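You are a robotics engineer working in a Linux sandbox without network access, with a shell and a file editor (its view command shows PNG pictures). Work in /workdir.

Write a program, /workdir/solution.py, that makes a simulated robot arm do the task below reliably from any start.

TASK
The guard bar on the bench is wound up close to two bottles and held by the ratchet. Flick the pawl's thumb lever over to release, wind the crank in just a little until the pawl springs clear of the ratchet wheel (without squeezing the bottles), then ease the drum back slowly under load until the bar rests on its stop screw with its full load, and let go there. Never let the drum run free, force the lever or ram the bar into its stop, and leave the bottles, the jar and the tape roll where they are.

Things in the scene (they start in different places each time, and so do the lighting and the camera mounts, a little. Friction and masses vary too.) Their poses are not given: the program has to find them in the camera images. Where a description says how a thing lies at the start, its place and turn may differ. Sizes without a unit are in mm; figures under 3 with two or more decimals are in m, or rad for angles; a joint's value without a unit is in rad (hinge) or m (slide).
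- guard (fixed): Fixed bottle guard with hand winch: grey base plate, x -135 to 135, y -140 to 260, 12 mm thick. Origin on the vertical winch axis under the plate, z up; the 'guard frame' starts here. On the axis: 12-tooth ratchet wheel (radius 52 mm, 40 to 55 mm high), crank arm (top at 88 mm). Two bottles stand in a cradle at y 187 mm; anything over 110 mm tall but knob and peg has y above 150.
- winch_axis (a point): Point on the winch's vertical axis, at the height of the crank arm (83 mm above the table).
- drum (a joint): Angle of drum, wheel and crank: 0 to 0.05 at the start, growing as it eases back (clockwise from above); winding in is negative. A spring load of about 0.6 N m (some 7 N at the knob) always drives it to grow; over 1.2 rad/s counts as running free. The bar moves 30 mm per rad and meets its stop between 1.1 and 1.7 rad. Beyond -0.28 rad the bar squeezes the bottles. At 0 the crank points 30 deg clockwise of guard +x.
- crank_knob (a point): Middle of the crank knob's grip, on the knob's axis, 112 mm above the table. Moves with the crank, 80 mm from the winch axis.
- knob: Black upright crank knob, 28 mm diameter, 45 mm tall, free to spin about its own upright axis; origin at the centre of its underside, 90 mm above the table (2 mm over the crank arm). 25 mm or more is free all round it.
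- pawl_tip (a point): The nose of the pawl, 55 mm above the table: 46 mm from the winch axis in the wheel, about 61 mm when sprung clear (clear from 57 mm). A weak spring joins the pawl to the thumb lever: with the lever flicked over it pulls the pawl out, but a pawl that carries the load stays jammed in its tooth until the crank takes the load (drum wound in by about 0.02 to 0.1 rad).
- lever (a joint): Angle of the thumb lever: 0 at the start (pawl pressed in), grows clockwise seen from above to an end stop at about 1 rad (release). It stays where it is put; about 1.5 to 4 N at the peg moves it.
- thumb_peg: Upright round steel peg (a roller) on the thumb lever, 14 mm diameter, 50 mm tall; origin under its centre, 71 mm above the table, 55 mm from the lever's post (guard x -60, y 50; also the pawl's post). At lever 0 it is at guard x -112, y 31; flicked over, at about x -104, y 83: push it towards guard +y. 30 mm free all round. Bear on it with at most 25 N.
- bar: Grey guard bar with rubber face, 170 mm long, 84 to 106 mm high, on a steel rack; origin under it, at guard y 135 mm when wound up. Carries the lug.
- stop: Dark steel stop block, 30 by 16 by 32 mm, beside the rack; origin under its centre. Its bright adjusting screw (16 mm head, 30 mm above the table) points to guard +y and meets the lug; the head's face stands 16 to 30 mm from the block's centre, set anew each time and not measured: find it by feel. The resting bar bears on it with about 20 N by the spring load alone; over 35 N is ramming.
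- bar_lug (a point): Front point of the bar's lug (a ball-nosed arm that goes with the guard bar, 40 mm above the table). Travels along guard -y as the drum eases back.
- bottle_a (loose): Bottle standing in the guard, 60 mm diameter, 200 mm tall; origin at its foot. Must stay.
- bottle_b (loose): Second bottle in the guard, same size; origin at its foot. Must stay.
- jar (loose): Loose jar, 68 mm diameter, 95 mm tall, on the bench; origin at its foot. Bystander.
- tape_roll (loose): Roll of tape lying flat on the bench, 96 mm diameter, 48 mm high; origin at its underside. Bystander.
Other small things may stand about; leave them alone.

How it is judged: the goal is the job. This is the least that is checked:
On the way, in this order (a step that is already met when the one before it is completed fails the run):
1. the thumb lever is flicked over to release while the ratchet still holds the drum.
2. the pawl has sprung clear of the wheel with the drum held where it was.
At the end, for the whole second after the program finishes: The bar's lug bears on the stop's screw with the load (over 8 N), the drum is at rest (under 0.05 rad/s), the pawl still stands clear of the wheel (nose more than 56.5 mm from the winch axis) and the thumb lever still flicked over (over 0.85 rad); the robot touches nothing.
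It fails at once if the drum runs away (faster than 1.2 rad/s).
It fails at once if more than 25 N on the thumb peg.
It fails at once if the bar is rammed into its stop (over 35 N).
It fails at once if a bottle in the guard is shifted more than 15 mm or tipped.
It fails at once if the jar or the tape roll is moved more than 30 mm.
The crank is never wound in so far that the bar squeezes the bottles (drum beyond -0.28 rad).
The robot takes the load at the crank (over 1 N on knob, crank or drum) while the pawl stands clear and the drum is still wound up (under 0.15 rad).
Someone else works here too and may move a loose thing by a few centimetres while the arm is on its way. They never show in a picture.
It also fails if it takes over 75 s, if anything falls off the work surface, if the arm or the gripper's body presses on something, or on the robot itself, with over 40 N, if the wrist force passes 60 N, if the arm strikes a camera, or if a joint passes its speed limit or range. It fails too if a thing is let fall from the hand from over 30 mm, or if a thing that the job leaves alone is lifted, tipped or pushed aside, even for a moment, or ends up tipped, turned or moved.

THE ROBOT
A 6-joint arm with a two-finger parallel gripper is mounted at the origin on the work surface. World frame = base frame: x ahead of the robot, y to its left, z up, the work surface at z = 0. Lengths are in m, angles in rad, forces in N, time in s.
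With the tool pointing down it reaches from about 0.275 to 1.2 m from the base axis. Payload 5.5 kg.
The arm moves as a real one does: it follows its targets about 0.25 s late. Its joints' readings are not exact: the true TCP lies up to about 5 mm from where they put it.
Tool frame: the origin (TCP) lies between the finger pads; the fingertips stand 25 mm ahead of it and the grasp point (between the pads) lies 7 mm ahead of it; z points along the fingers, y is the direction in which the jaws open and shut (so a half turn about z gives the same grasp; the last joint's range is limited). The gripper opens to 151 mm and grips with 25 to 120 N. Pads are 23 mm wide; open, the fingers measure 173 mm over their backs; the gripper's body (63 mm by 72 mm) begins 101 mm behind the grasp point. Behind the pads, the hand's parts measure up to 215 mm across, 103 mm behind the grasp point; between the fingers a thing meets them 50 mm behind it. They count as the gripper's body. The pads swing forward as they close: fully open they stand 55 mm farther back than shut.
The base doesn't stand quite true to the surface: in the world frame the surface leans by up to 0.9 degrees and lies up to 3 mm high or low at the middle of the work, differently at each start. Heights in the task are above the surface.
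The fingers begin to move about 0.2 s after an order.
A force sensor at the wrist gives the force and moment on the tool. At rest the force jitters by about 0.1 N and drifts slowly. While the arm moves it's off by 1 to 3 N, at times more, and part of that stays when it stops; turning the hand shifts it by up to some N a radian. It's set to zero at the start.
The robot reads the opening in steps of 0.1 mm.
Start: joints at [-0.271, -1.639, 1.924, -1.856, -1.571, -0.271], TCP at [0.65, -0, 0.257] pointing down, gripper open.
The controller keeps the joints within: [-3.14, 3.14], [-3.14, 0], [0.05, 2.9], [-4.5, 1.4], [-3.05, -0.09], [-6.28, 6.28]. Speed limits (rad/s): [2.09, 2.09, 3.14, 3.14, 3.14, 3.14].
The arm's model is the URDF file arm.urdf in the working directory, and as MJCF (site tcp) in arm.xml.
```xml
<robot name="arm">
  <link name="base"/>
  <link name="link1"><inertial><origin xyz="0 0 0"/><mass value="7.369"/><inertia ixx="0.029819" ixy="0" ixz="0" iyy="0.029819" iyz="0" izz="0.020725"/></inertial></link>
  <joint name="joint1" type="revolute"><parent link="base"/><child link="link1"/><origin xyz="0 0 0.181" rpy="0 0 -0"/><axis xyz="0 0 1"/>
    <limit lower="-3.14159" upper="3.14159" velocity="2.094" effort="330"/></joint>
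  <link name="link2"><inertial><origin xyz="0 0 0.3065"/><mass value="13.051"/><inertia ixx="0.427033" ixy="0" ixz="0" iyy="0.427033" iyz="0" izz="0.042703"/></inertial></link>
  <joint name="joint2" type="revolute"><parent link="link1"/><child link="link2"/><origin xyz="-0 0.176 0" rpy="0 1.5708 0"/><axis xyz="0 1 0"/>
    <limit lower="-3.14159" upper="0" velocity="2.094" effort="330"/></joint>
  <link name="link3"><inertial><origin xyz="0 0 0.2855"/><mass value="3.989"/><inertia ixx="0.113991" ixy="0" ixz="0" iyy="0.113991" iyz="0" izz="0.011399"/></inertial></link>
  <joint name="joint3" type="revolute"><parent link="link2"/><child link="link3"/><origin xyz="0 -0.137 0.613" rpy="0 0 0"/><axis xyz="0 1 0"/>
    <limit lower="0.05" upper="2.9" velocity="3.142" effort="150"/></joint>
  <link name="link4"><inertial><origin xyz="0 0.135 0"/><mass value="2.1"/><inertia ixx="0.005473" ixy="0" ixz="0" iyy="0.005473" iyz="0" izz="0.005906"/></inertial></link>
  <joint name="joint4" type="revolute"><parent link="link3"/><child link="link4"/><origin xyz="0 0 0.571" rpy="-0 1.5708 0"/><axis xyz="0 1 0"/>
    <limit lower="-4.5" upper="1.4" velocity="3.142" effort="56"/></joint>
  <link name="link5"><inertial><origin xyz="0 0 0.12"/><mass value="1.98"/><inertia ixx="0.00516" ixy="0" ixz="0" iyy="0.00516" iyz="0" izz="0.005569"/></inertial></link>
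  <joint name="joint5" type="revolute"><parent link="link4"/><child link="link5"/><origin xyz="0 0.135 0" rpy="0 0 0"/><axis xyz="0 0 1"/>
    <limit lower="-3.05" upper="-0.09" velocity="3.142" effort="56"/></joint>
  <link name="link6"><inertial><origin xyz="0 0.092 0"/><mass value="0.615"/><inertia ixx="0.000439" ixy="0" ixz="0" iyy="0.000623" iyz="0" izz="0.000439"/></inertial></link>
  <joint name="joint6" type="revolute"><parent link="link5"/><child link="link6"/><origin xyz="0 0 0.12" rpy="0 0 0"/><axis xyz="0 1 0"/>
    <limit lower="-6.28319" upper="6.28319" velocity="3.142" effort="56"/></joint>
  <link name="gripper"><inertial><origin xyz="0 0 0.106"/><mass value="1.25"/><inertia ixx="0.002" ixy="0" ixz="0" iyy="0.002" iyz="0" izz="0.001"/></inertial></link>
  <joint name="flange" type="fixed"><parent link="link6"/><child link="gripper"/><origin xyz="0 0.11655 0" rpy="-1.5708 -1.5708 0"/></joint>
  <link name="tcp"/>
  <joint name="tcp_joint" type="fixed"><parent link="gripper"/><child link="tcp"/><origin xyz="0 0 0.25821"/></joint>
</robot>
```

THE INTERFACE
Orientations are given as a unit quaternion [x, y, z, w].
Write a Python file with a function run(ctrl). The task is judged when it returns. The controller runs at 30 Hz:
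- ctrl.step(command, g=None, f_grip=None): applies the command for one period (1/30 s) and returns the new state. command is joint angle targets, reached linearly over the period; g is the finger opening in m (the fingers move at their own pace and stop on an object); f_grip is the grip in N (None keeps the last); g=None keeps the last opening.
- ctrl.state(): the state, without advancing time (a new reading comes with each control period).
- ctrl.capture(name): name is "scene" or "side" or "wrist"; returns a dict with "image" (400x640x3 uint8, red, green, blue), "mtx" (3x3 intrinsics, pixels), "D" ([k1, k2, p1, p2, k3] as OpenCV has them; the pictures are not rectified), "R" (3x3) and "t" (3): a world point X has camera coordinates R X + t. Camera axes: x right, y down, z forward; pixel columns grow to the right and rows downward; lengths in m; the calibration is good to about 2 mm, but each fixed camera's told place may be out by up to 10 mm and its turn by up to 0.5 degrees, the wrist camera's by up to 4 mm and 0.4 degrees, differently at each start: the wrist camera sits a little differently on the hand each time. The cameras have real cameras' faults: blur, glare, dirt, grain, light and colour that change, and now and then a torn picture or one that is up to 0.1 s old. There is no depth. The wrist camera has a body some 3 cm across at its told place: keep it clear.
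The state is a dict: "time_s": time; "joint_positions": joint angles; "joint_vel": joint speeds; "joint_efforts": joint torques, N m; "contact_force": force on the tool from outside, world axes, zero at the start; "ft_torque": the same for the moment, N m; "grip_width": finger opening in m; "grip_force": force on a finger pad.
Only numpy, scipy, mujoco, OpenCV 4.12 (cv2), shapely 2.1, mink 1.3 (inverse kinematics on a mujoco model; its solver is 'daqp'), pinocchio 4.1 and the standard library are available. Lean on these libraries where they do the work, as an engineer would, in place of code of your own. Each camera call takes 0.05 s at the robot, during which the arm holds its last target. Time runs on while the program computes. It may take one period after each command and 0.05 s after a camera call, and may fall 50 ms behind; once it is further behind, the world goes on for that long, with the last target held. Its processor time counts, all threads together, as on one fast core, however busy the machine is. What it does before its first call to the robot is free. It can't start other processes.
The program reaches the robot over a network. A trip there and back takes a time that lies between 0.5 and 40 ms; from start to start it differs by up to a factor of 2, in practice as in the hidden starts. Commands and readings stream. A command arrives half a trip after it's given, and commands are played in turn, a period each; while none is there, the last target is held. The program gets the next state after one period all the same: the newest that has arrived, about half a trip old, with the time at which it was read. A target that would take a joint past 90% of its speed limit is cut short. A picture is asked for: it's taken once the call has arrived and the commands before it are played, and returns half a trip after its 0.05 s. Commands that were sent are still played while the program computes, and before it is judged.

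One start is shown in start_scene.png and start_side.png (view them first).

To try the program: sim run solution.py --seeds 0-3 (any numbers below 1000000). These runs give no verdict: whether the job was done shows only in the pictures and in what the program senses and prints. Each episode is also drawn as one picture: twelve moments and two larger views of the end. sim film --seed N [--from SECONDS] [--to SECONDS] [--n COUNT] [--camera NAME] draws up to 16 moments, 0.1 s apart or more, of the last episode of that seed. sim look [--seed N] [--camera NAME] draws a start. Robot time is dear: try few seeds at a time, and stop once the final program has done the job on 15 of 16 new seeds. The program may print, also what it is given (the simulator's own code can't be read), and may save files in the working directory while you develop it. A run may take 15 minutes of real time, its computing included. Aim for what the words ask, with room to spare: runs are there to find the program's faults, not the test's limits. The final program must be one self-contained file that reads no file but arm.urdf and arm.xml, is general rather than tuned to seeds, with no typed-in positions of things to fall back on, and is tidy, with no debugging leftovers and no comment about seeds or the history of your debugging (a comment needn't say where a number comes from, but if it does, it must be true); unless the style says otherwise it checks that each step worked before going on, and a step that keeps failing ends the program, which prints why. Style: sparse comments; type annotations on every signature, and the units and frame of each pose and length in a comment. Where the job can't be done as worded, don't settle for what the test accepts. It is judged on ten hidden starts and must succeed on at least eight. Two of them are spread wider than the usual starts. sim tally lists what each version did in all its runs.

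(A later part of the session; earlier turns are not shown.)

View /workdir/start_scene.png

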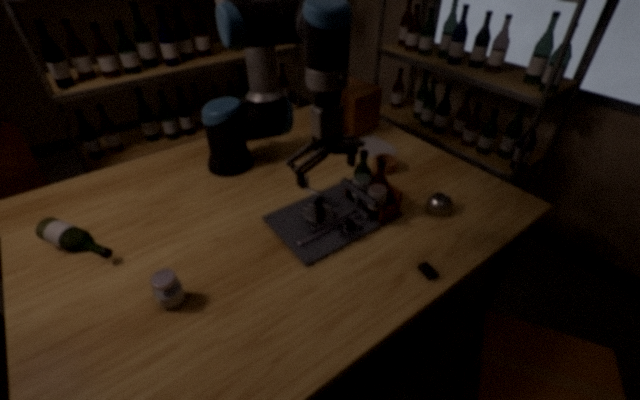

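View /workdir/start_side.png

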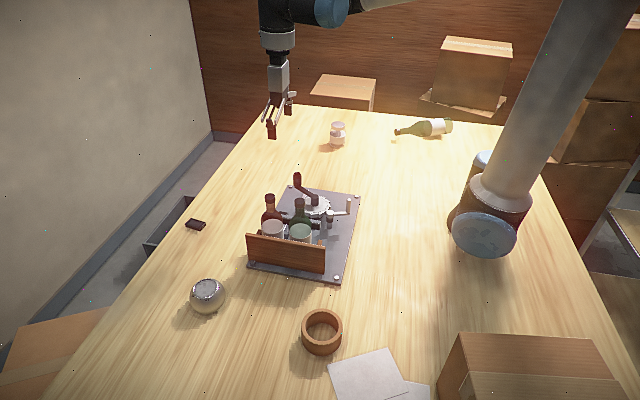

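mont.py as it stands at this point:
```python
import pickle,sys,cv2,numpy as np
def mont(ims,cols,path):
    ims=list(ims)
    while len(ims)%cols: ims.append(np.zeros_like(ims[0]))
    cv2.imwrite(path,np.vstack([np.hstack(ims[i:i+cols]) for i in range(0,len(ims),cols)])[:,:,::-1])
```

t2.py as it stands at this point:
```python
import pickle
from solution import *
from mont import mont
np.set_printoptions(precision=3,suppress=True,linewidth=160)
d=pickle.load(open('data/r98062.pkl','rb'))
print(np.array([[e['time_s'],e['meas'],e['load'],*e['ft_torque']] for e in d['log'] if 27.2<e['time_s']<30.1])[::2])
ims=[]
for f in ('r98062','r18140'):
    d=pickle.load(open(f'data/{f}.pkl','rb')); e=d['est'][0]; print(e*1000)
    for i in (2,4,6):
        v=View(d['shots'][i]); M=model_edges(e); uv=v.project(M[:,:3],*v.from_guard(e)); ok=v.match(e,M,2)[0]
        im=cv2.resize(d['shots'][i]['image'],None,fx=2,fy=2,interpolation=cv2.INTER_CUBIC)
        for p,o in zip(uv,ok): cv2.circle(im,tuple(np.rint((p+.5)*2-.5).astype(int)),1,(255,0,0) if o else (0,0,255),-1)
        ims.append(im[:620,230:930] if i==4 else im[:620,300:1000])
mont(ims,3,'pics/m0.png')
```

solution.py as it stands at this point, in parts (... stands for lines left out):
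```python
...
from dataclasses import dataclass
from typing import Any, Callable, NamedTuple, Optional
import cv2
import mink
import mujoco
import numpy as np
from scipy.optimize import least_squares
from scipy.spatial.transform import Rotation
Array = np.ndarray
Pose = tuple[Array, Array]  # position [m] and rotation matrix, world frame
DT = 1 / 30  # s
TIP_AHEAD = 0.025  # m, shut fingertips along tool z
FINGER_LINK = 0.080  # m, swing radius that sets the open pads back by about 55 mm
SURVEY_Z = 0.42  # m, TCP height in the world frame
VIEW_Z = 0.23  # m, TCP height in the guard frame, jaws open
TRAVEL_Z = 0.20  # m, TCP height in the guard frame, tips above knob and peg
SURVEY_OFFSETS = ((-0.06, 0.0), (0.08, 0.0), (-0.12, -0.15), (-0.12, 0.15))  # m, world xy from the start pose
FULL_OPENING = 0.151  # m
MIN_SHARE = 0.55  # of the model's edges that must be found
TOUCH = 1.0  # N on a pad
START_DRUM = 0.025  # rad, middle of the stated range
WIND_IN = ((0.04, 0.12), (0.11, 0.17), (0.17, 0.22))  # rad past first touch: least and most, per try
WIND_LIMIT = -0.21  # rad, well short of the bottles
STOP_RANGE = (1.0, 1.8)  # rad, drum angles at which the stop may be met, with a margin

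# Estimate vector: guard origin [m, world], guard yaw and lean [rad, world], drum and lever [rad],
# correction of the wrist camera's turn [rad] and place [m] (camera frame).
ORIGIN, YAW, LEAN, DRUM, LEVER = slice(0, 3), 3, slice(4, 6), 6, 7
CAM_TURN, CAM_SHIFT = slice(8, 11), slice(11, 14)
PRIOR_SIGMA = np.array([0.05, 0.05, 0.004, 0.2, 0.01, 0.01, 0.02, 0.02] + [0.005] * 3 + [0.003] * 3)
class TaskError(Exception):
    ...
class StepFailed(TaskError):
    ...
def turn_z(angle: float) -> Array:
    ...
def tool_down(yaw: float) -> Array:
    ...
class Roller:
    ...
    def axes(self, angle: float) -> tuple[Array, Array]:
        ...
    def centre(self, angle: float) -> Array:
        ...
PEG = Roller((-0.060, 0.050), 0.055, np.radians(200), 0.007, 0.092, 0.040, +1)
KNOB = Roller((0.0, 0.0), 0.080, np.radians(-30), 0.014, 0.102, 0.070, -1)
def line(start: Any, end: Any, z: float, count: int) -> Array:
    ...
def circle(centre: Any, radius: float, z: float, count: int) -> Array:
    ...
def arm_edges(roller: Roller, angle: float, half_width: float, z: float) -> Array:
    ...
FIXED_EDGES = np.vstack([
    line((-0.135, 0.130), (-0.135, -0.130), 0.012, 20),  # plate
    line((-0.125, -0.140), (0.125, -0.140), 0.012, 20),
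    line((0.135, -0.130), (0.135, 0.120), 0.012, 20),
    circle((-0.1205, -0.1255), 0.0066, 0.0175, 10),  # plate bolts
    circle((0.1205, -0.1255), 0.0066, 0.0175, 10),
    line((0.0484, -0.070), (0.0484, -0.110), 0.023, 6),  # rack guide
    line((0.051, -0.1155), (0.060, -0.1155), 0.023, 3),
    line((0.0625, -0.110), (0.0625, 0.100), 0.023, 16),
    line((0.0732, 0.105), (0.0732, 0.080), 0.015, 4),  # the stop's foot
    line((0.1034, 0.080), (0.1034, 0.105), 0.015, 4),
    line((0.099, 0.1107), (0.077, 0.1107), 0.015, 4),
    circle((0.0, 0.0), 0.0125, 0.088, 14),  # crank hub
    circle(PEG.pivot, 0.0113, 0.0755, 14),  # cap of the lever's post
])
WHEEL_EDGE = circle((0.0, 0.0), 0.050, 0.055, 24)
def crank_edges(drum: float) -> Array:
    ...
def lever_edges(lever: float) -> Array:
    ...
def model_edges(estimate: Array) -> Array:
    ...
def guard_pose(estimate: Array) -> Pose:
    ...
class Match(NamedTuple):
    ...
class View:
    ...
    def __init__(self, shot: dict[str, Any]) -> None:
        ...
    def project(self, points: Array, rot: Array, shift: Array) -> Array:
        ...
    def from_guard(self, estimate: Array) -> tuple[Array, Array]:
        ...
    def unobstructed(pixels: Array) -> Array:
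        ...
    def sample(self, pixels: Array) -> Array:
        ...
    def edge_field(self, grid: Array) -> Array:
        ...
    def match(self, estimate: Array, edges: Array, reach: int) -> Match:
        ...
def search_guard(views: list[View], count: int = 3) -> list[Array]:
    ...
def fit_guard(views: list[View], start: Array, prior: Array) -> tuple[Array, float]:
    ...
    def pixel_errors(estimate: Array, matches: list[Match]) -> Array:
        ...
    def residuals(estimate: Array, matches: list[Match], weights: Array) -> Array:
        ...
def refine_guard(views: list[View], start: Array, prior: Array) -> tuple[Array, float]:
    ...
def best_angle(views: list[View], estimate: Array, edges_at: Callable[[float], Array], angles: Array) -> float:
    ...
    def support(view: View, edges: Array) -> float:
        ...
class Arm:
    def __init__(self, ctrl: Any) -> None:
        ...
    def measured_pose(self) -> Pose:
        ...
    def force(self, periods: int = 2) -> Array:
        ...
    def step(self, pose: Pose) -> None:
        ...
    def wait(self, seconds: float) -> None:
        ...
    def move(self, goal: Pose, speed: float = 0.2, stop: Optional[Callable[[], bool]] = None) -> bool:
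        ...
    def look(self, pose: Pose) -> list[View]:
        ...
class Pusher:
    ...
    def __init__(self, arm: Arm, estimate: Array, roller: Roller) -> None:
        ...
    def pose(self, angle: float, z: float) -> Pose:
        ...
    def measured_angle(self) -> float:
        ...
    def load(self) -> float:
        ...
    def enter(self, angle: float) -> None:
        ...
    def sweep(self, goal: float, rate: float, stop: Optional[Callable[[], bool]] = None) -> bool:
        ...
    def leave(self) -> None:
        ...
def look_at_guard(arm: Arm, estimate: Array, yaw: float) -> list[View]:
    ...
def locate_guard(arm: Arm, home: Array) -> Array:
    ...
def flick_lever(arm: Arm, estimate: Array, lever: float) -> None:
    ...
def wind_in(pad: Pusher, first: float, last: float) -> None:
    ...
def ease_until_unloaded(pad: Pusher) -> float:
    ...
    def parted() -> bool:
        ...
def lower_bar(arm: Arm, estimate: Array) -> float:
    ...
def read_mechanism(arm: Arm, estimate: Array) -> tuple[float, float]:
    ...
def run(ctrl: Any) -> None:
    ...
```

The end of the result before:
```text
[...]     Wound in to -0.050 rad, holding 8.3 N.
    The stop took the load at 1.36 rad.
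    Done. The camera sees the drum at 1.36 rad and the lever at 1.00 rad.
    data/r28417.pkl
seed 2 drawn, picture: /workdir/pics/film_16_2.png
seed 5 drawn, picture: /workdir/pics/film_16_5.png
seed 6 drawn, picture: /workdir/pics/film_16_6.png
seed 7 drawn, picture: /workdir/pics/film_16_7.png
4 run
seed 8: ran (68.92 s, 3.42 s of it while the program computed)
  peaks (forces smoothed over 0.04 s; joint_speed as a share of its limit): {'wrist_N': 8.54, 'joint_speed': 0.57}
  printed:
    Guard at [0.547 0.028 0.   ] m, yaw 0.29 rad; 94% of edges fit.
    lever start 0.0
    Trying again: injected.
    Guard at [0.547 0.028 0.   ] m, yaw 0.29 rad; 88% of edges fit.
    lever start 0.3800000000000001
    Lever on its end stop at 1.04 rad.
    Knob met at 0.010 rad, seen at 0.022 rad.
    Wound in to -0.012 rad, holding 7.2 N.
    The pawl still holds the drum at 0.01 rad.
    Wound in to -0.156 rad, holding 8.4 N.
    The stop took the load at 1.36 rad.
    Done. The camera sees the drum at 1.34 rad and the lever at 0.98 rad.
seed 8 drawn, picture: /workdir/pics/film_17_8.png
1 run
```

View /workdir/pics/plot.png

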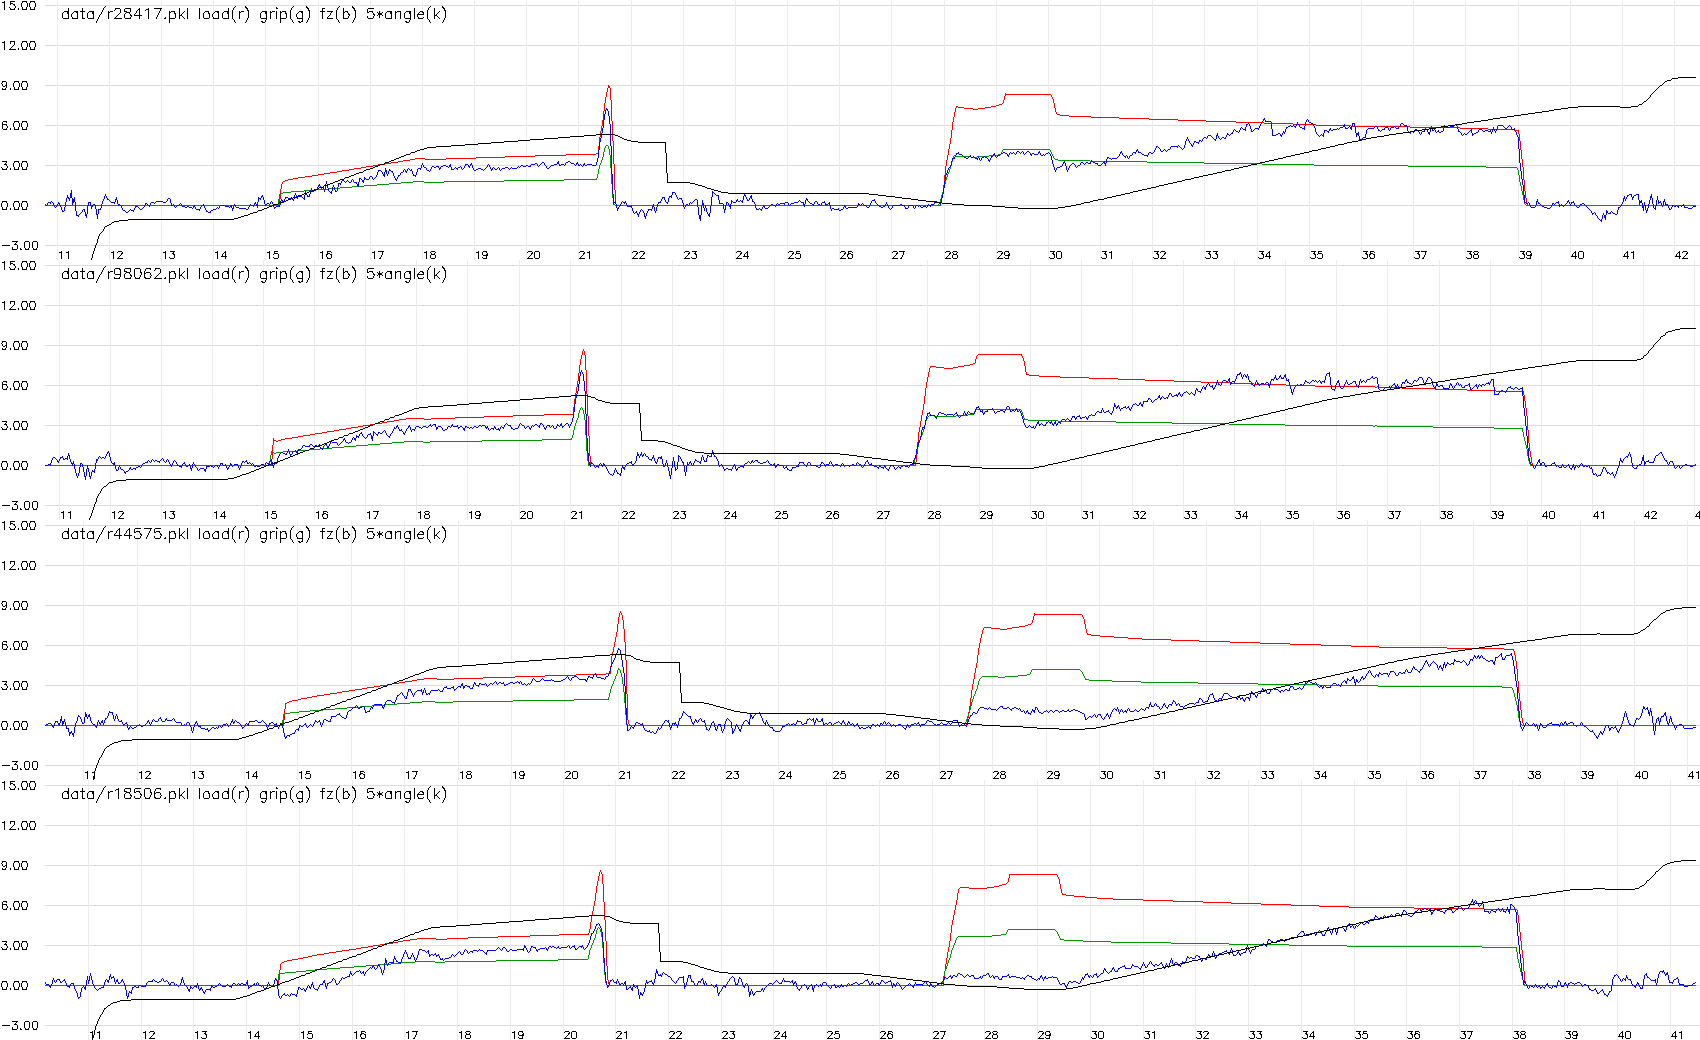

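```bash
cd /workdir; sed -i 's/(0.11, 0.17), (0.17, 0.22))/(0.08, 0.15), (0.15, 0.22))/; s/^MIN_SHARE = 0.55/MIN_SHARE = 0.6/' solution.py; cat solution.py; awk 'length>120{print FILENAME": "FNR}' solution.py
python - <<'E'
import pickle
from solution import *
from mont import mont
ims=[]
for f in ('r44575','r28417'):
    d=pickle.load(open(f'data/{f}.pkl','rb')); e=d['est'][0]
    v=View(d['shots'][-1]); M=lever_edges(1.0); uv=v.project(M[:,:3],*v.from_guard(e))
    im=cv2.resize(d['shots'][-1]['image'],None,fx=3,fy=3,interpolation=cv2.INTER_CUBIC)
    for p in uv: cv2.circle(im,tuple(np.rint((p+.5)*3-.5).astype(int)),1,(255,0,0),-1)
    ims.append(im[100:850,600:1400])
mont(ims,2,'pics/m0.png')
E
```

View /workdir/pics/m0.png

```text
"""Release the winch's pawl and ease the guard bar back onto its stop.

Units are m, rad, N and s. World frame = robot base. Guard frame: origin on the winch axis
under the plate, z up, y towards the bottles. Drum and lever angles grow clockwise.

Peg and knob are rollers, so each is worked with the inner face of one pad, jaws apart.
The pad can only hold the crank back: it cannot drive the bar into its stop.
"""
from dataclasses import dataclass
from typing import Any, Callable, NamedTuple, Optional

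import cv2
import mink
import mujoco
import numpy as np
from scipy.optimize import least_squares
from scipy.spatial.transform import Rotation

Array = np.ndarray
Pose = tuple[Array, Array]  # position [m] and rotation matrix, world frame

DT = 1 / 30  # s
TIP_AHEAD = 0.025  # m, shut fingertips along tool z
FINGER_LINK = 0.080  # m, swing radius that sets the open pads back by about 55 mm
SURVEY_Z = 0.42  # m, TCP height in the world frame
VIEW_Z = 0.23  # m, TCP height in the guard frame, jaws open
TRAVEL_Z = 0.20  # m, TCP height in the guard frame, tips above knob and peg
SURVEY_OFFSETS = ((-0.06, 0.0), (0.08, 0.0), (-0.12, -0.15), (-0.12, 0.15))  # m, world xy from the start pose
FULL_OPENING = 0.151  # m
MIN_SHARE = 0.6  # of the model's edges that must be found
TOUCH = 1.0  # N on a pad
START_DRUM = 0.025  # rad, middle of the stated range
WIND_IN = ((0.04, 0.12), (0.08, 0.15), (0.15, 0.22))  # rad past first touch: least and most, per try
WIND_LIMIT = -0.21  # rad, well short of the bottles
STOP_RANGE = (1.0, 1.8)  # rad, drum angles at which the stop may be met, with a margin

# Estimate vector: guard origin [m, world], guard yaw and lean [rad, world], drum and lever [rad],
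# correction of the wrist camera's turn [rad] and place [m] (camera frame).
ORIGIN, YAW, LEAN, DRUM, LEVER = slice(0, 3), 3, slice(4, 6), 6, 7
CAM_TURN, CAM_SHIFT = slice(8, 11), slice(11, 14)
PRIOR_SIGMA = np.array([0.05, 0.05, 0.004, 0.2, 0.01, 0.01, 0.02, 0.02] + [0.005] * 3 + [0.003] * 3)


class TaskError(Exception):
    """The job cannot go on."""


class StepFailed(TaskError):
    """A step failed with the hand clear and the ratchet holding, so it may be tried again."""


def turn_z(angle: float) -> Array:
    c, s = np.cos(angle), np.sin(angle)
    return np.array([[c, -s, 0.0], [s, c, 0.0], [0.0, 0.0, 1.0]])


def tool_down(yaw: float) -> Array:
    return turn_z(yaw) @ np.diag([1.0, -1.0, -1.0])


@dataclass(frozen=True)
class Roller:
    """An upright roller on a swinging arm. Lengths in m, angles in rad, guard frame."""

    pivot: tuple[float, float]
    reach: float
    zero: float  # heading of the arm at joint angle 0
    radius: float
    tip_z: float  # working height of the fingertips
    opening: float
    push: int  # +1: the pad pushes clockwise, -1: anticlockwise

    def axes(self, angle: float) -> tuple[Array, Array]:
        """Unit vectors along the arm and clockwise across it, guard xy."""
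        heading = self.zero - angle
        return np.array([np.cos(heading), np.sin(heading)]), np.array([np.sin(heading), -np.cos(heading)])

    def centre(self, angle: float) -> Array:
        return np.array(self.pivot) + self.reach * self.axes(angle)[0]


PEG = Roller((-0.060, 0.050), 0.055, np.radians(200), 0.007, 0.092, 0.040, +1)
KNOB = Roller((0.0, 0.0), 0.080, np.radians(-30), 0.014, 0.102, 0.070, -1)


# ---------------------------------------------------------------- vision


def line(start: Any, end: Any, z: float, count: int) -> Array:
    """Rows of point [m] and outward normal (right of start -> end), guard frame."""
    along = np.subtract(end, start) / np.linalg.norm(np.subtract(end, start))
    normals = np.tile([along[1], -along[0], 0.0], (count, 1))
    return np.column_stack([np.linspace(start, end, count), np.full(count, z), normals])


def circle(centre: Any, radius: float, z: float, count: int) -> Array:
    """Rows of point [m] and outward normal, guard frame."""
    angles = np.linspace(0, 2 * np.pi, count, endpoint=False)
    out = np.column_stack([np.cos(angles), np.sin(angles)])
    return np.column_stack([np.add(centre, radius * out), np.full(count, z), out, np.zeros(count)])


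def arm_edges(roller: Roller, angle: float, half_width: float, z: float) -> Array:
    """Both top edges of a roller's arm [m, guard frame]."""
    along, across = roller.axes(angle)
    near, far = roller.pivot + 0.016 * along, roller.pivot + 0.046 * along
    side = half_width * across
    return np.vstack([line(near + side, far + side, z, 7), line(far - side, near - side, z, 7)])


# Top edges [m, guard frame]. Sizes that the task does not give were measured in wrist pictures.
FIXED_EDGES = np.vstack([
    line((-0.135, 0.130), (-0.135, -0.130), 0.012, 20),  # plate
    line((-0.125, -0.140), (0.125, -0.140), 0.012, 20),
    line((0.135, -0.130), (0.135, 0.120), 0.012, 20),
    circle((-0.1205, -0.1255), 0.0066, 0.0175, 10),  # plate bolts
    circle((0.1205, -0.1255), 0.0066, 0.0175, 10),
    line((0.0484, -0.070), (0.0484, -0.110), 0.023, 6),  # rack guide
    line((0.051, -0.1155), (0.060, -0.1155), 0.023, 3),
    line((0.0625, -0.110), (0.0625, 0.100), 0.023, 16),
    line((0.0732, 0.105), (0.0732, 0.080), 0.015, 4),  # the stop's foot
    line((0.1034, 0.080), (0.1034, 0.105), 0.015, 4),
    line((0.099, 0.1107), (0.077, 0.1107), 0.015, 4),
    circle((0.0, 0.0), 0.0125, 0.088, 14),  # crank hub
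    circle(PEG.pivot, 0.0113, 0.0755, 14),  # cap of the lever's post
])
WHEEL_EDGE = circle((0.0, 0.0), 0.050, 0.055, 24)


def crank_edges(drum: float) -> Array:
    bar_y = 0.141 - 0.030 * drum
    return np.vstack([
        arm_edges(KNOB, drum, 0.009, 0.088),
        circle(KNOB.centre(drum), 0.0135, 0.135, 14),
        line((0.110, bar_y), (-0.040, bar_y), 0.106, 12),
    ])


def lever_edges(lever: float) -> Array:
    return np.vstack([arm_edges(PEG, lever, 0.0065, 0.070), circle(PEG.centre(lever), 0.0065, 0.121, 12)])


def model_edges(estimate: Array) -> Array:
    return np.vstack([FIXED_EDGES, crank_edges(estimate[DRUM]), lever_edges(estimate[LEVER])])


def guard_pose(estimate: Array) -> Pose:
    return estimate[ORIGIN], turn_z(estimate[YAW]) @ Rotation.from_rotvec([*estimate[LEAN], 0]).as_matrix()


class Match(NamedTuple):
    """Model edges looked for in one picture."""

    found: Array  # mask over the model's edges
    pixels: Array
    normals: Array
    contrast: Array
    expected: int  # how many should be visible


class View:
    """A wrist picture taken at rest with the jaws open."""

    def __init__(self, shot: dict[str, Any]) -> None:
        rgb = cv2.GaussianBlur(shot["image"].astype(np.float32), (0, 0), 0.8)
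        # Warmth tells the grey plate from the bench, whether in shadow or not.
        warmth = cv2.GaussianBlur((rgb[..., 0] - rgb[..., 2]) / (rgb.sum(axis=2) + 30), (0, 0), 0.7)
        self.image = np.dstack([rgb, 1500 * warmth])
        self.mtx, self.dist = shot["mtx"], shot["D"]
        self.rot, self.shift = shot["R"], shot["t"]  # world -> camera [m]

    def project(self, points: Array, rot: Array, shift: Array) -> Array:
        """Pixels of points [m], which rot and shift take into the camera frame."""
        local = points @ rot.T + shift
        xy = local[..., :2] / local[..., 2:]
        r2 = np.minimum((xy**2).sum(-1, keepdims=True), 2.0)  # the lens model folds back farther out
        xy = xy * (1 + self.dist[0] * r2 + self.dist[1] * r2**2 + self.dist[4] * r2**3)
        return xy * np.diag(self.mtx)[:2] + self.mtx[:2, 2]

    def from_guard(self, estimate: Array) -> tuple[Array, Array]:
        """Rotation and shift [m] from the guard frame to the corrected camera frame."""
        origin, rot = guard_pose(estimate)
        fix = Rotation.from_rotvec(estimate[CAM_TURN]).as_matrix()
        return fix @ self.rot @ rot, fix @ (self.rot @ origin + self.shift + estimate[CAM_SHIFT])

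    @staticmethod
    def unobstructed(pixels: Array) -> Array:
        """Which pixels lie in the picture and clear of the open fingers."""
        u, v = pixels[..., 0], pixels[..., 1]
        return (u > 8) & (u < 632) & (v > 8) & (v < np.where(np.abs(u - 325) < 115, 275, 228))

    def sample(self, pixels: Array) -> Array:
        return cv2.remap(self.image, pixels.astype(np.float32), None, cv2.INTER_LINEAR,
                         borderMode=cv2.BORDER_REPLICATE)

    def edge_field(self, grid: Array) -> Array:
        """Edge direction as a doubled-angle phasor over a level grid of points [m, world frame]."""
        pixels = self.project(grid, self.rot, self.shift)
        top = np.log(self.sample(pixels)[..., :3] + 20)
        gradient = cv2.Sobel(top, cv2.CV_32F, 1, 0) + 1j * cv2.Sobel(top, cv2.CV_32F, 0, 1)
        return (gradient**2).sum(axis=2) / ((np.abs(gradient) ** 2).sum(axis=2) + 0.09) * self.unobstructed(pixels)

    def match(self, estimate: Array, edges: Array, reach: int) -> Match:
        """Look for each model edge [m, guard frame] within reach pixels."""
        rot, shift = self.from_guard(estimate)
        points, outward = edges[:, :3], edges[:, 3:]
        pixels = self.project(points, rot, shift)
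        along = self.project(points + 1e-3 * np.cross([0, 0, 1], outward), rot, shift) - pixels
        along /= np.linalg.norm(along, axis=1, keepdims=True)
        normals = along[:, ::-1] * [-1, 1]
        steps = np.arange(-reach - 1, reach + 1.01, 0.5)
        across = pixels[:, None] + steps[:, None] * normals[:, None]
        profile = sum(self.sample(across + k * along[:, None]) for k in (-1, 0, 1)) / 3
        slope = np.linalg.norm(profile[:, 2:] - profile[:, :-2], axis=2)
        left, mid, right, steps = slope[:, :-2], slope[:, 1:-1], slope[:, 2:], steps[2:-2]
        score = mid * (mid >= left) * (mid >= right) * np.exp(-((steps / reach) ** 2))
        best = np.arange(len(edges)), score.argmax(axis=1)
        bend = np.minimum(left[best] - 2 * mid[best] + right[best], -1e-6)
        offsets = steps[best[1]] + 0.25 * (left[best] - right[best]) / bend
        # A top edge is only clean where the side face below it is turned away.
        to_eye = -rot.T @ shift - points
        visible = self.unobstructed(pixels) & ((to_eye * outward).sum(axis=1) < 0.05 * to_eye[:, 2])
        found = visible & (score[best] > 4)
        pixels = pixels + offsets[:, None] * normals
        return Match(found, pixels[found], normals[found], mid[best][found], int(visible.sum()))


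def search_guard(views: list[View], count: int = 3) -> list[Array]:
    """The best few estimates from a search over the guard's place and yaw."""
    cell, size, margin = 0.004, 220, 50  # m, cells, cells
    eye = -views[0].rot.T @ views[0].shift  # m, world frame
    corner = eye[:2] - [0.08, 0.0] - cell * size / 2  # m, world frame
    grid = corner + cell * np.dstack(np.meshgrid(np.arange(size), np.arange(size)))
    edges = np.vstack([FIXED_EDGES, WHEEL_EDGE, crank_edges(START_DRUM), lever_edges(0.0)])
    levels = np.round(edges[:, 2], 2)  # m, guard frame
    fields = {}
    for z in np.unique(levels):
        field = sum(view.edge_field(np.dstack([grid, np.full((size, size), z)])) for view in views)
        fields[z] = [np.pad(cv2.GaussianBlur(part.copy(), (0, 0), 0.7), margin) for part in (field.real, field.imag)]
    peaks = []
    for yaw in np.radians(np.arange(-180, 180, 3)):
        total = np.zeros((size, size), np.float32)
        cells = np.rint(edges[:, :3] @ turn_z(yaw)[:2].T / cell).astype(int) + margin
        phases = 2 * (np.arctan2(edges[:, 4], edges[:, 3]) + yaw)
        for z, (i, j), phase in zip(levels, cells, phases):
            for part, weight in zip(fields[z], (np.cos(phase), np.sin(phase))):
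                cv2.scaleAdd(part[j:j + size, i:i + size], weight, total, total)
        _, peak, _, at = cv2.minMaxLoc(total)
        peaks.append((peak, *(corner + cell * np.array(at)), yaw))
    guesses: list[Array] = []
    for _, x, y, yaw in sorted(peaks, reverse=True):
        if len(guesses) < count and all(np.cos(yaw - other[YAW]) < np.cos(0.2) for other in guesses):
            guess = np.zeros(len(PRIOR_SIGMA))
            guess[ORIGIN], guess[YAW], guess[DRUM] = (x, y, 0.0), yaw, START_DRUM
            guesses.append(guess)
    return guesses


def fit_guard(views: list[View], start: Array, prior: Array) -> tuple[Array, float]:
    """Fit the edge model to all views. Returns the estimate and the share of edges within a pixel."""

    def pixel_errors(estimate: Array, matches: list[Match]) -> Array:
        points = model_edges(estimate)[:, :3]
        return np.concatenate([
            ((view.project(points[match.found], *view.from_guard(estimate)) - match.pixels) * match.normals).sum(axis=1)
            for view, match in zip(views, matches)
        ])

    def residuals(estimate: Array, matches: list[Match], weights: Array) -> Array:
        return np.concatenate([weights * pixel_errors(estimate, matches), 1.5 * (estimate - prior) / PRIOR_SIGMA])

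    estimate = start
    for reach in (8, 6, 4, 4, 3, 2, 2):  # pixels
        matches = [view.match(estimate, model_edges(estimate), reach) for view in views]
        weights = 1 / np.hypot(1, 3 * pixel_errors(estimate, matches) / reach)  # outliers count less; the prior stays firm
        estimate = least_squares(residuals, estimate, x_scale=PRIOR_SIGMA, max_nfev=2, args=(matches, weights)).x
    expected = max(sum(match.expected for match in matches), 80 * len(views))
    return estimate, float((np.abs(pixel_errors(estimate, matches)) < 1).sum() / expected)


def refine_guard(views: list[View], start: Array, prior: Array) -> tuple[Array, float]:
    """The best fit from several starts, since the plate's shadow can pass for its edge."""
    starts = [start]
    for shift in ((0.003, 0, 0), (-0.003, 0, 0), (0, 0.003, 0), (0, -0.003, 0)):  # m, world frame
        starts.append(prior.copy())
        starts[-1][:2], starts[-1][YAW] = start[:2], start[YAW]
        starts[-1][ORIGIN] += shift
    return max((fit_guard(views, guess, prior) for guess in starts), key=lambda fit: fit[1])


def best_angle(views: list[View], estimate: Array, edges_at: Callable[[float], Array], angles: Array) -> float:
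    """The joint angle [rad] at which a moving part's edges agree best with the pictures."""

    def support(view: View, edges: Array) -> float:
        match = view.match(estimate, edges, 3)
        misses = match.pixels - view.project(edges[match.found, :3], *view.from_guard(estimate))
        return float(np.sqrt(match.contrast) @ np.exp(-0.5 * (misses**2).sum(axis=1))) / max(match.expected, 10)

    return float(max(angles, key=lambda angle: sum(support(view, edges_at(angle)) for view in views)))


# ---------------------------------------------------------------- motion


class Arm:
    def __init__(self, ctrl: Any) -> None:
        self.ctrl = ctrl
        self.state = ctrl.state()
        model = mujoco.MjModel.from_xml_path("arm.xml")
        self.target = mink.Configuration(model, self.state["joint_positions"])
        self.actual = mink.Configuration(model, self.state["joint_positions"])
        self.task = mink.FrameTask("tcp", "site", position_cost=1.0, orientation_cost=1.0)
        self.pose = self.measured_pose()  # last commanded TCP pose
        self.opening: Optional[float] = None  # m
        self.forces = [np.zeros(3)]  # N, world frame, one per period

    def measured_pose(self) -> Pose:
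        self.actual.update(self.state["joint_positions"])
        tcp = self.actual.get_transform_frame_to_world("tcp", "site")
        return tcp.translation(), tcp.rotation().as_matrix()

    def force(self, periods: int = 2) -> Array:
        """Mean of the newest wrist forces [N, world frame]."""
        return np.mean(self.forces[-periods:], axis=0)

    def step(self, pose: Pose) -> None:
        self.task.set_target(mink.SE3.from_rotation_and_translation(mink.SO3.from_matrix(pose[1]), pose[0]))
        for _ in range(2):
            self.target.integrate_inplace(mink.solve_ik(self.target, [self.task], DT, "daqp", 1e-8), DT)
        if np.linalg.norm(self.task.compute_error(self.target)) > 0.002:
            raise TaskError("a pose is out of the arm's reach")
        self.pose = pose
        self.state = self.ctrl.step(self.target.q, self.opening)
        self.forces.append(self.state["contact_force"])

    def wait(self, seconds: float) -> None:
        for _ in range(round(seconds / DT)):
            self.step(self.pose)

    def move(self, goal: Pose, speed: float = 0.2, stop: Optional[Callable[[], bool]] = None) -> bool:
        """Straight move at a mean speed [m/s]. Returns False if stop() cut it short."""
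        position, rot = self.pose
        turn = Rotation.from_matrix(goal[1] @ rot.T).as_rotvec()
        seconds = max(0.6, np.linalg.norm(goal[0] - position) / speed, np.linalg.norm(turn) / 1.1)
        for u in np.linspace(0, 1, int(seconds / DT) + 1)[1:]:
            u = (1 - np.cos(np.pi * u)) / 2
            self.step((position + u * (goal[0] - position), Rotation.from_rotvec(u * turn).as_matrix() @ rot))
            if stop and stop():
                return False
        return True

    def look(self, pose: Pose) -> list[View]:
        """Two pictures from a pose, so that a torn one is outvoted."""
        self.opening = FULL_OPENING
        self.move(pose)
        self.wait(0.6)
        first = self.ctrl.capture("wrist")
        self.wait(0.1)
        return [View(first), View(self.ctrl.capture("wrist"))]


class Pusher:
    """Moves one pad along a roller's arc. Angles are those of a roller touching the pad."""

    def __init__(self, arm: Arm, estimate: Array, roller: Roller) -> None:
        self.arm, self.roller = arm, roller
        self.origin, self.rot = guard_pose(estimate)
        setback = FINGER_LINK - np.sqrt(FINGER_LINK**2 - (roller.opening / 2) ** 2)  # m
        self.work_z = roller.tip_z + TIP_AHEAD - setback  # m, TCP in the guard frame
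        self.angle = 0.0  # rad, last commanded

    def pose(self, angle: float, z: float) -> Pose:
        """TCP pose at height z [m, guard frame], with the wrist camera on the guard's +x or -y side."""
        roller = self.roller
        across = roller.axes(angle)[1]
        xy = roller.centre(angle) + roller.push * (roller.opening / 2 - roller.radius) * across
        yaw = roller.zero - angle - (np.pi if roller.push > 0 else 0.0)
        return self.origin + self.rot @ [*xy, z], self.rot @ tool_down(yaw)

    def measured_angle(self) -> float:
        """The pad's angle by the joint readings, which trail the command."""
        offset = (self.rot.T @ (self.arm.measured_pose()[0] - self.pose(self.angle, self.work_z)[0]))[:2]
        return self.angle + float(offset @ self.roller.axes(self.angle)[1]) / self.roller.reach

    def load(self) -> float:
        """Force [N] on the working pad. The gripper's reading is the mean of both pads."""
        return 2 * self.arm.state["grip_force"]

    def enter(self, angle: float) -> None:
        """Lower the jaws round the roller."""
        arm = self.arm
        arm.opening, self.angle = self.roller.opening, angle
        arm.move(self.pose(angle, TRAVEL_Z))
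        arm.move(self.pose(angle, self.work_z + 0.045), 0.1)
        arm.wait(0.3)
        free = arm.force(5)
        if not arm.move(self.pose(angle, self.work_z), 0.035, lambda: np.linalg.norm(arm.force() - free) > 8):
            self.leave()
            raise StepFailed("the fingers met something on the way down")
        arm.wait(0.3)

    def sweep(self, goal: float, rate: float, stop: Optional[Callable[[], bool]] = None) -> bool:
        """Follow the arc at rate [rad/s]. Returns False if stop() cut it short."""
        count = int(abs(goal - self.angle) / (rate * DT)) + 1
        for angle in np.linspace(self.angle, goal, count + 1)[1:]:
            self.angle = angle
            self.arm.step(self.pose(angle, self.work_z))
            if stop and stop():
                return False
        return True

    def leave(self) -> None:
        self.arm.move(self.pose(self.angle, TRAVEL_Z), 0.1)


# ---------------------------------------------------------------- task


def look_at_guard(arm: Arm, estimate: Array, yaw: float) -> list[View]:
    """Close pictures of the mechanism, with the hand at yaw [rad, guard frame]."""
    origin, rot = guard_pose(estimate)
    position = [0.0, -0.010, VIEW_Z] - 0.045 * turn_z(yaw)[:, 0]  # m, guard frame
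    return arm.look((origin + rot @ position, rot @ tool_down(yaw)))


def locate_guard(arm: Arm, home: Array) -> Array:
    """Survey from above home [m, world frame], then fit the guard from close by."""
    for dx, dy in SURVEY_OFFSETS:
        views = arm.look((np.array([home[0] + dx, home[1] + dy, SURVEY_Z]), tool_down(0.0)))
        fits = [(*fit_guard(views, guess, guess), guess) for guess in search_guard(views)]
        estimate, share, prior = max(fits, key=lambda fit: fit[1])
        if share < MIN_SHARE:
            continue
        # Views with the hand turned both ways reveal the camera's mounting error.
        views = [view for yaw in (-np.pi / 2, 0.0, np.pi / 2) for view in look_at_guard(arm, estimate, yaw)]
        estimate, share = refine_guard(views, estimate, prior)
        if share >= MIN_SHARE:
            print(f"Guard at {estimate[ORIGIN].round(3)} m, yaw {estimate[YAW]:.2f} rad; {share:.0%} of edges fit.")
            return estimate
    raise TaskError("the guard was not found in the pictures")


def flick_lever(arm: Arm, estimate: Array, lever: float) -> None:
    """Push the peg from lever [rad] until the end stop is felt."""
    pad = Pusher(arm, estimate, PEG)
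    pad.enter(lever - 0.22)
    at_stop = False
    if pad.sweep(0.88, 0.3, lambda: pad.load() > 8):
        arm.wait(0.3)
        limit = max(pad.load(), 3.0) + 2.5  # N
        at_stop = not pad.sweep(1.2, 0.06, lambda: pad.load() > limit)
    reached = pad.measured_angle()
    pad.sweep(reached - 0.12, 0.8)
    arm.wait(0.2)
    pad.leave()
    if not at_stop or reached < 0.92:
        raise StepFailed(f"the lever's end stop was not felt (pad at {reached:.2f} rad)")
    print(f"Lever on its end stop at {reached:.2f} rad.")


def wind_in(pad: Pusher, first: float, last: float) -> None:
    """Take the load by drum angle first, then wind towards last [rad] until the pawl is felt to let go."""
    if pad.sweep(first, 0.1, lambda: pad.load() > 14):
        pad.arm.wait(0.4)
        limit = pad.load() + 0.55  # N; the load rises by about 0.8 N as the pawl leaves its tooth
        pad.sweep(last, 0.07, lambda: pad.load() > limit)
    pad.arm.wait(0.8)
    print(f"Wound in to {pad.measured_angle():.3f} rad, holding {pad.load():.1f} N.")


def ease_until_unloaded(pad: Pusher) -> float:
    """Let the drum follow the pad. Returns the angle [rad] at which something else took the load."""
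    last_loaded = pad.measured_angle()

    def parted() -> bool:
        nonlocal last_loaded
        angle = pad.measured_angle()
        if pad.load() > TOUCH:
            last_loaded = angle
        return angle > last_loaded + 0.08

    if pad.sweep(STOP_RANGE[0], 0.18, parted) and pad.sweep(STOP_RANGE[1] + 0.15, 0.12, parted):
        raise TaskError("the bar did not reach its stop, so the crank is still held")
    return last_loaded


def lower_bar(arm: Arm, estimate: Array) -> float:
    """Free the pawl and ease the bar onto its stop. Returns the drum's angle there [rad]."""
    pad = Pusher(arm, estimate, KNOB)
    pad.enter(estimate[DRUM] + 0.15)
    if pad.sweep(estimate[DRUM] - 0.12, 0.1, lambda: pad.load() > TOUCH):
        pad.sweep(estimate[DRUM] + 0.15, 0.15)
        pad.leave()
        raise StepFailed("the pad did not meet the knob")
    held = pad.measured_angle()
    print(f"Knob met at {held:.3f} rad, seen at {estimate[DRUM]:.3f} rad.")
    for least, most in WIND_IN:
        wind_in(pad, max(held - least, WIND_LIMIT), max(held - most, WIND_LIMIT))
        held = ease_until_unloaded(pad)
        if held > STOP_RANGE[0]:
            print(f"The stop took the load at {held:.2f} rad.")
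            arm.wait(0.4)
            pad.leave()
            return held
        print(f"The pawl still holds the drum at {held:.2f} rad.")
    pad.leave()
    raise TaskError("the pawl does not spring clear")


def read_mechanism(arm: Arm, estimate: Array) -> tuple[float, float]:
    """Drum and lever angles [rad] as the camera sees them."""
    views = look_at_guard(arm, estimate, -np.pi / 2)
    return (best_angle(views, estimate, crank_edges, np.arange(-0.1, 1.9, 0.02)),
            best_angle(views, estimate, lever_edges, np.arange(-0.1, 1.2, 0.02)))


def run(ctrl: Any) -> None:
    arm = Arm(ctrl)
    home = arm.pose[0]
    try:
        estimate = locate_guard(arm, home)
        try:
            flick_lever(arm, estimate, 0.0)
        except StepFailed as error:
            print(f"Trying again: {error}.")
            estimate = locate_guard(arm, home)
            flick_lever(arm, estimate, read_mechanism(arm, estimate)[1])
        try:
            felt = lower_bar(arm, estimate)
        except StepFailed as error:
            print(f"Trying again: {error}.")
            estimate = locate_guard(arm, home)
            felt = lower_bar(arm, estimate)
        drum, lever = read_mechanism(arm, estimate)
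        if abs(drum - felt) > 0.1 or lever < 0.85:
            raise TaskError(f"the last pictures disagree: drum {drum:.2f} rad, lever {lever:.2f} rad")
        print(f"Done. The camera sees the drum at {drum:.2f} rad and the lever at {lever:.2f} rad.")
    except TaskError as error:
        print(f"Stopped: {error}.")
solution.py: 275
```

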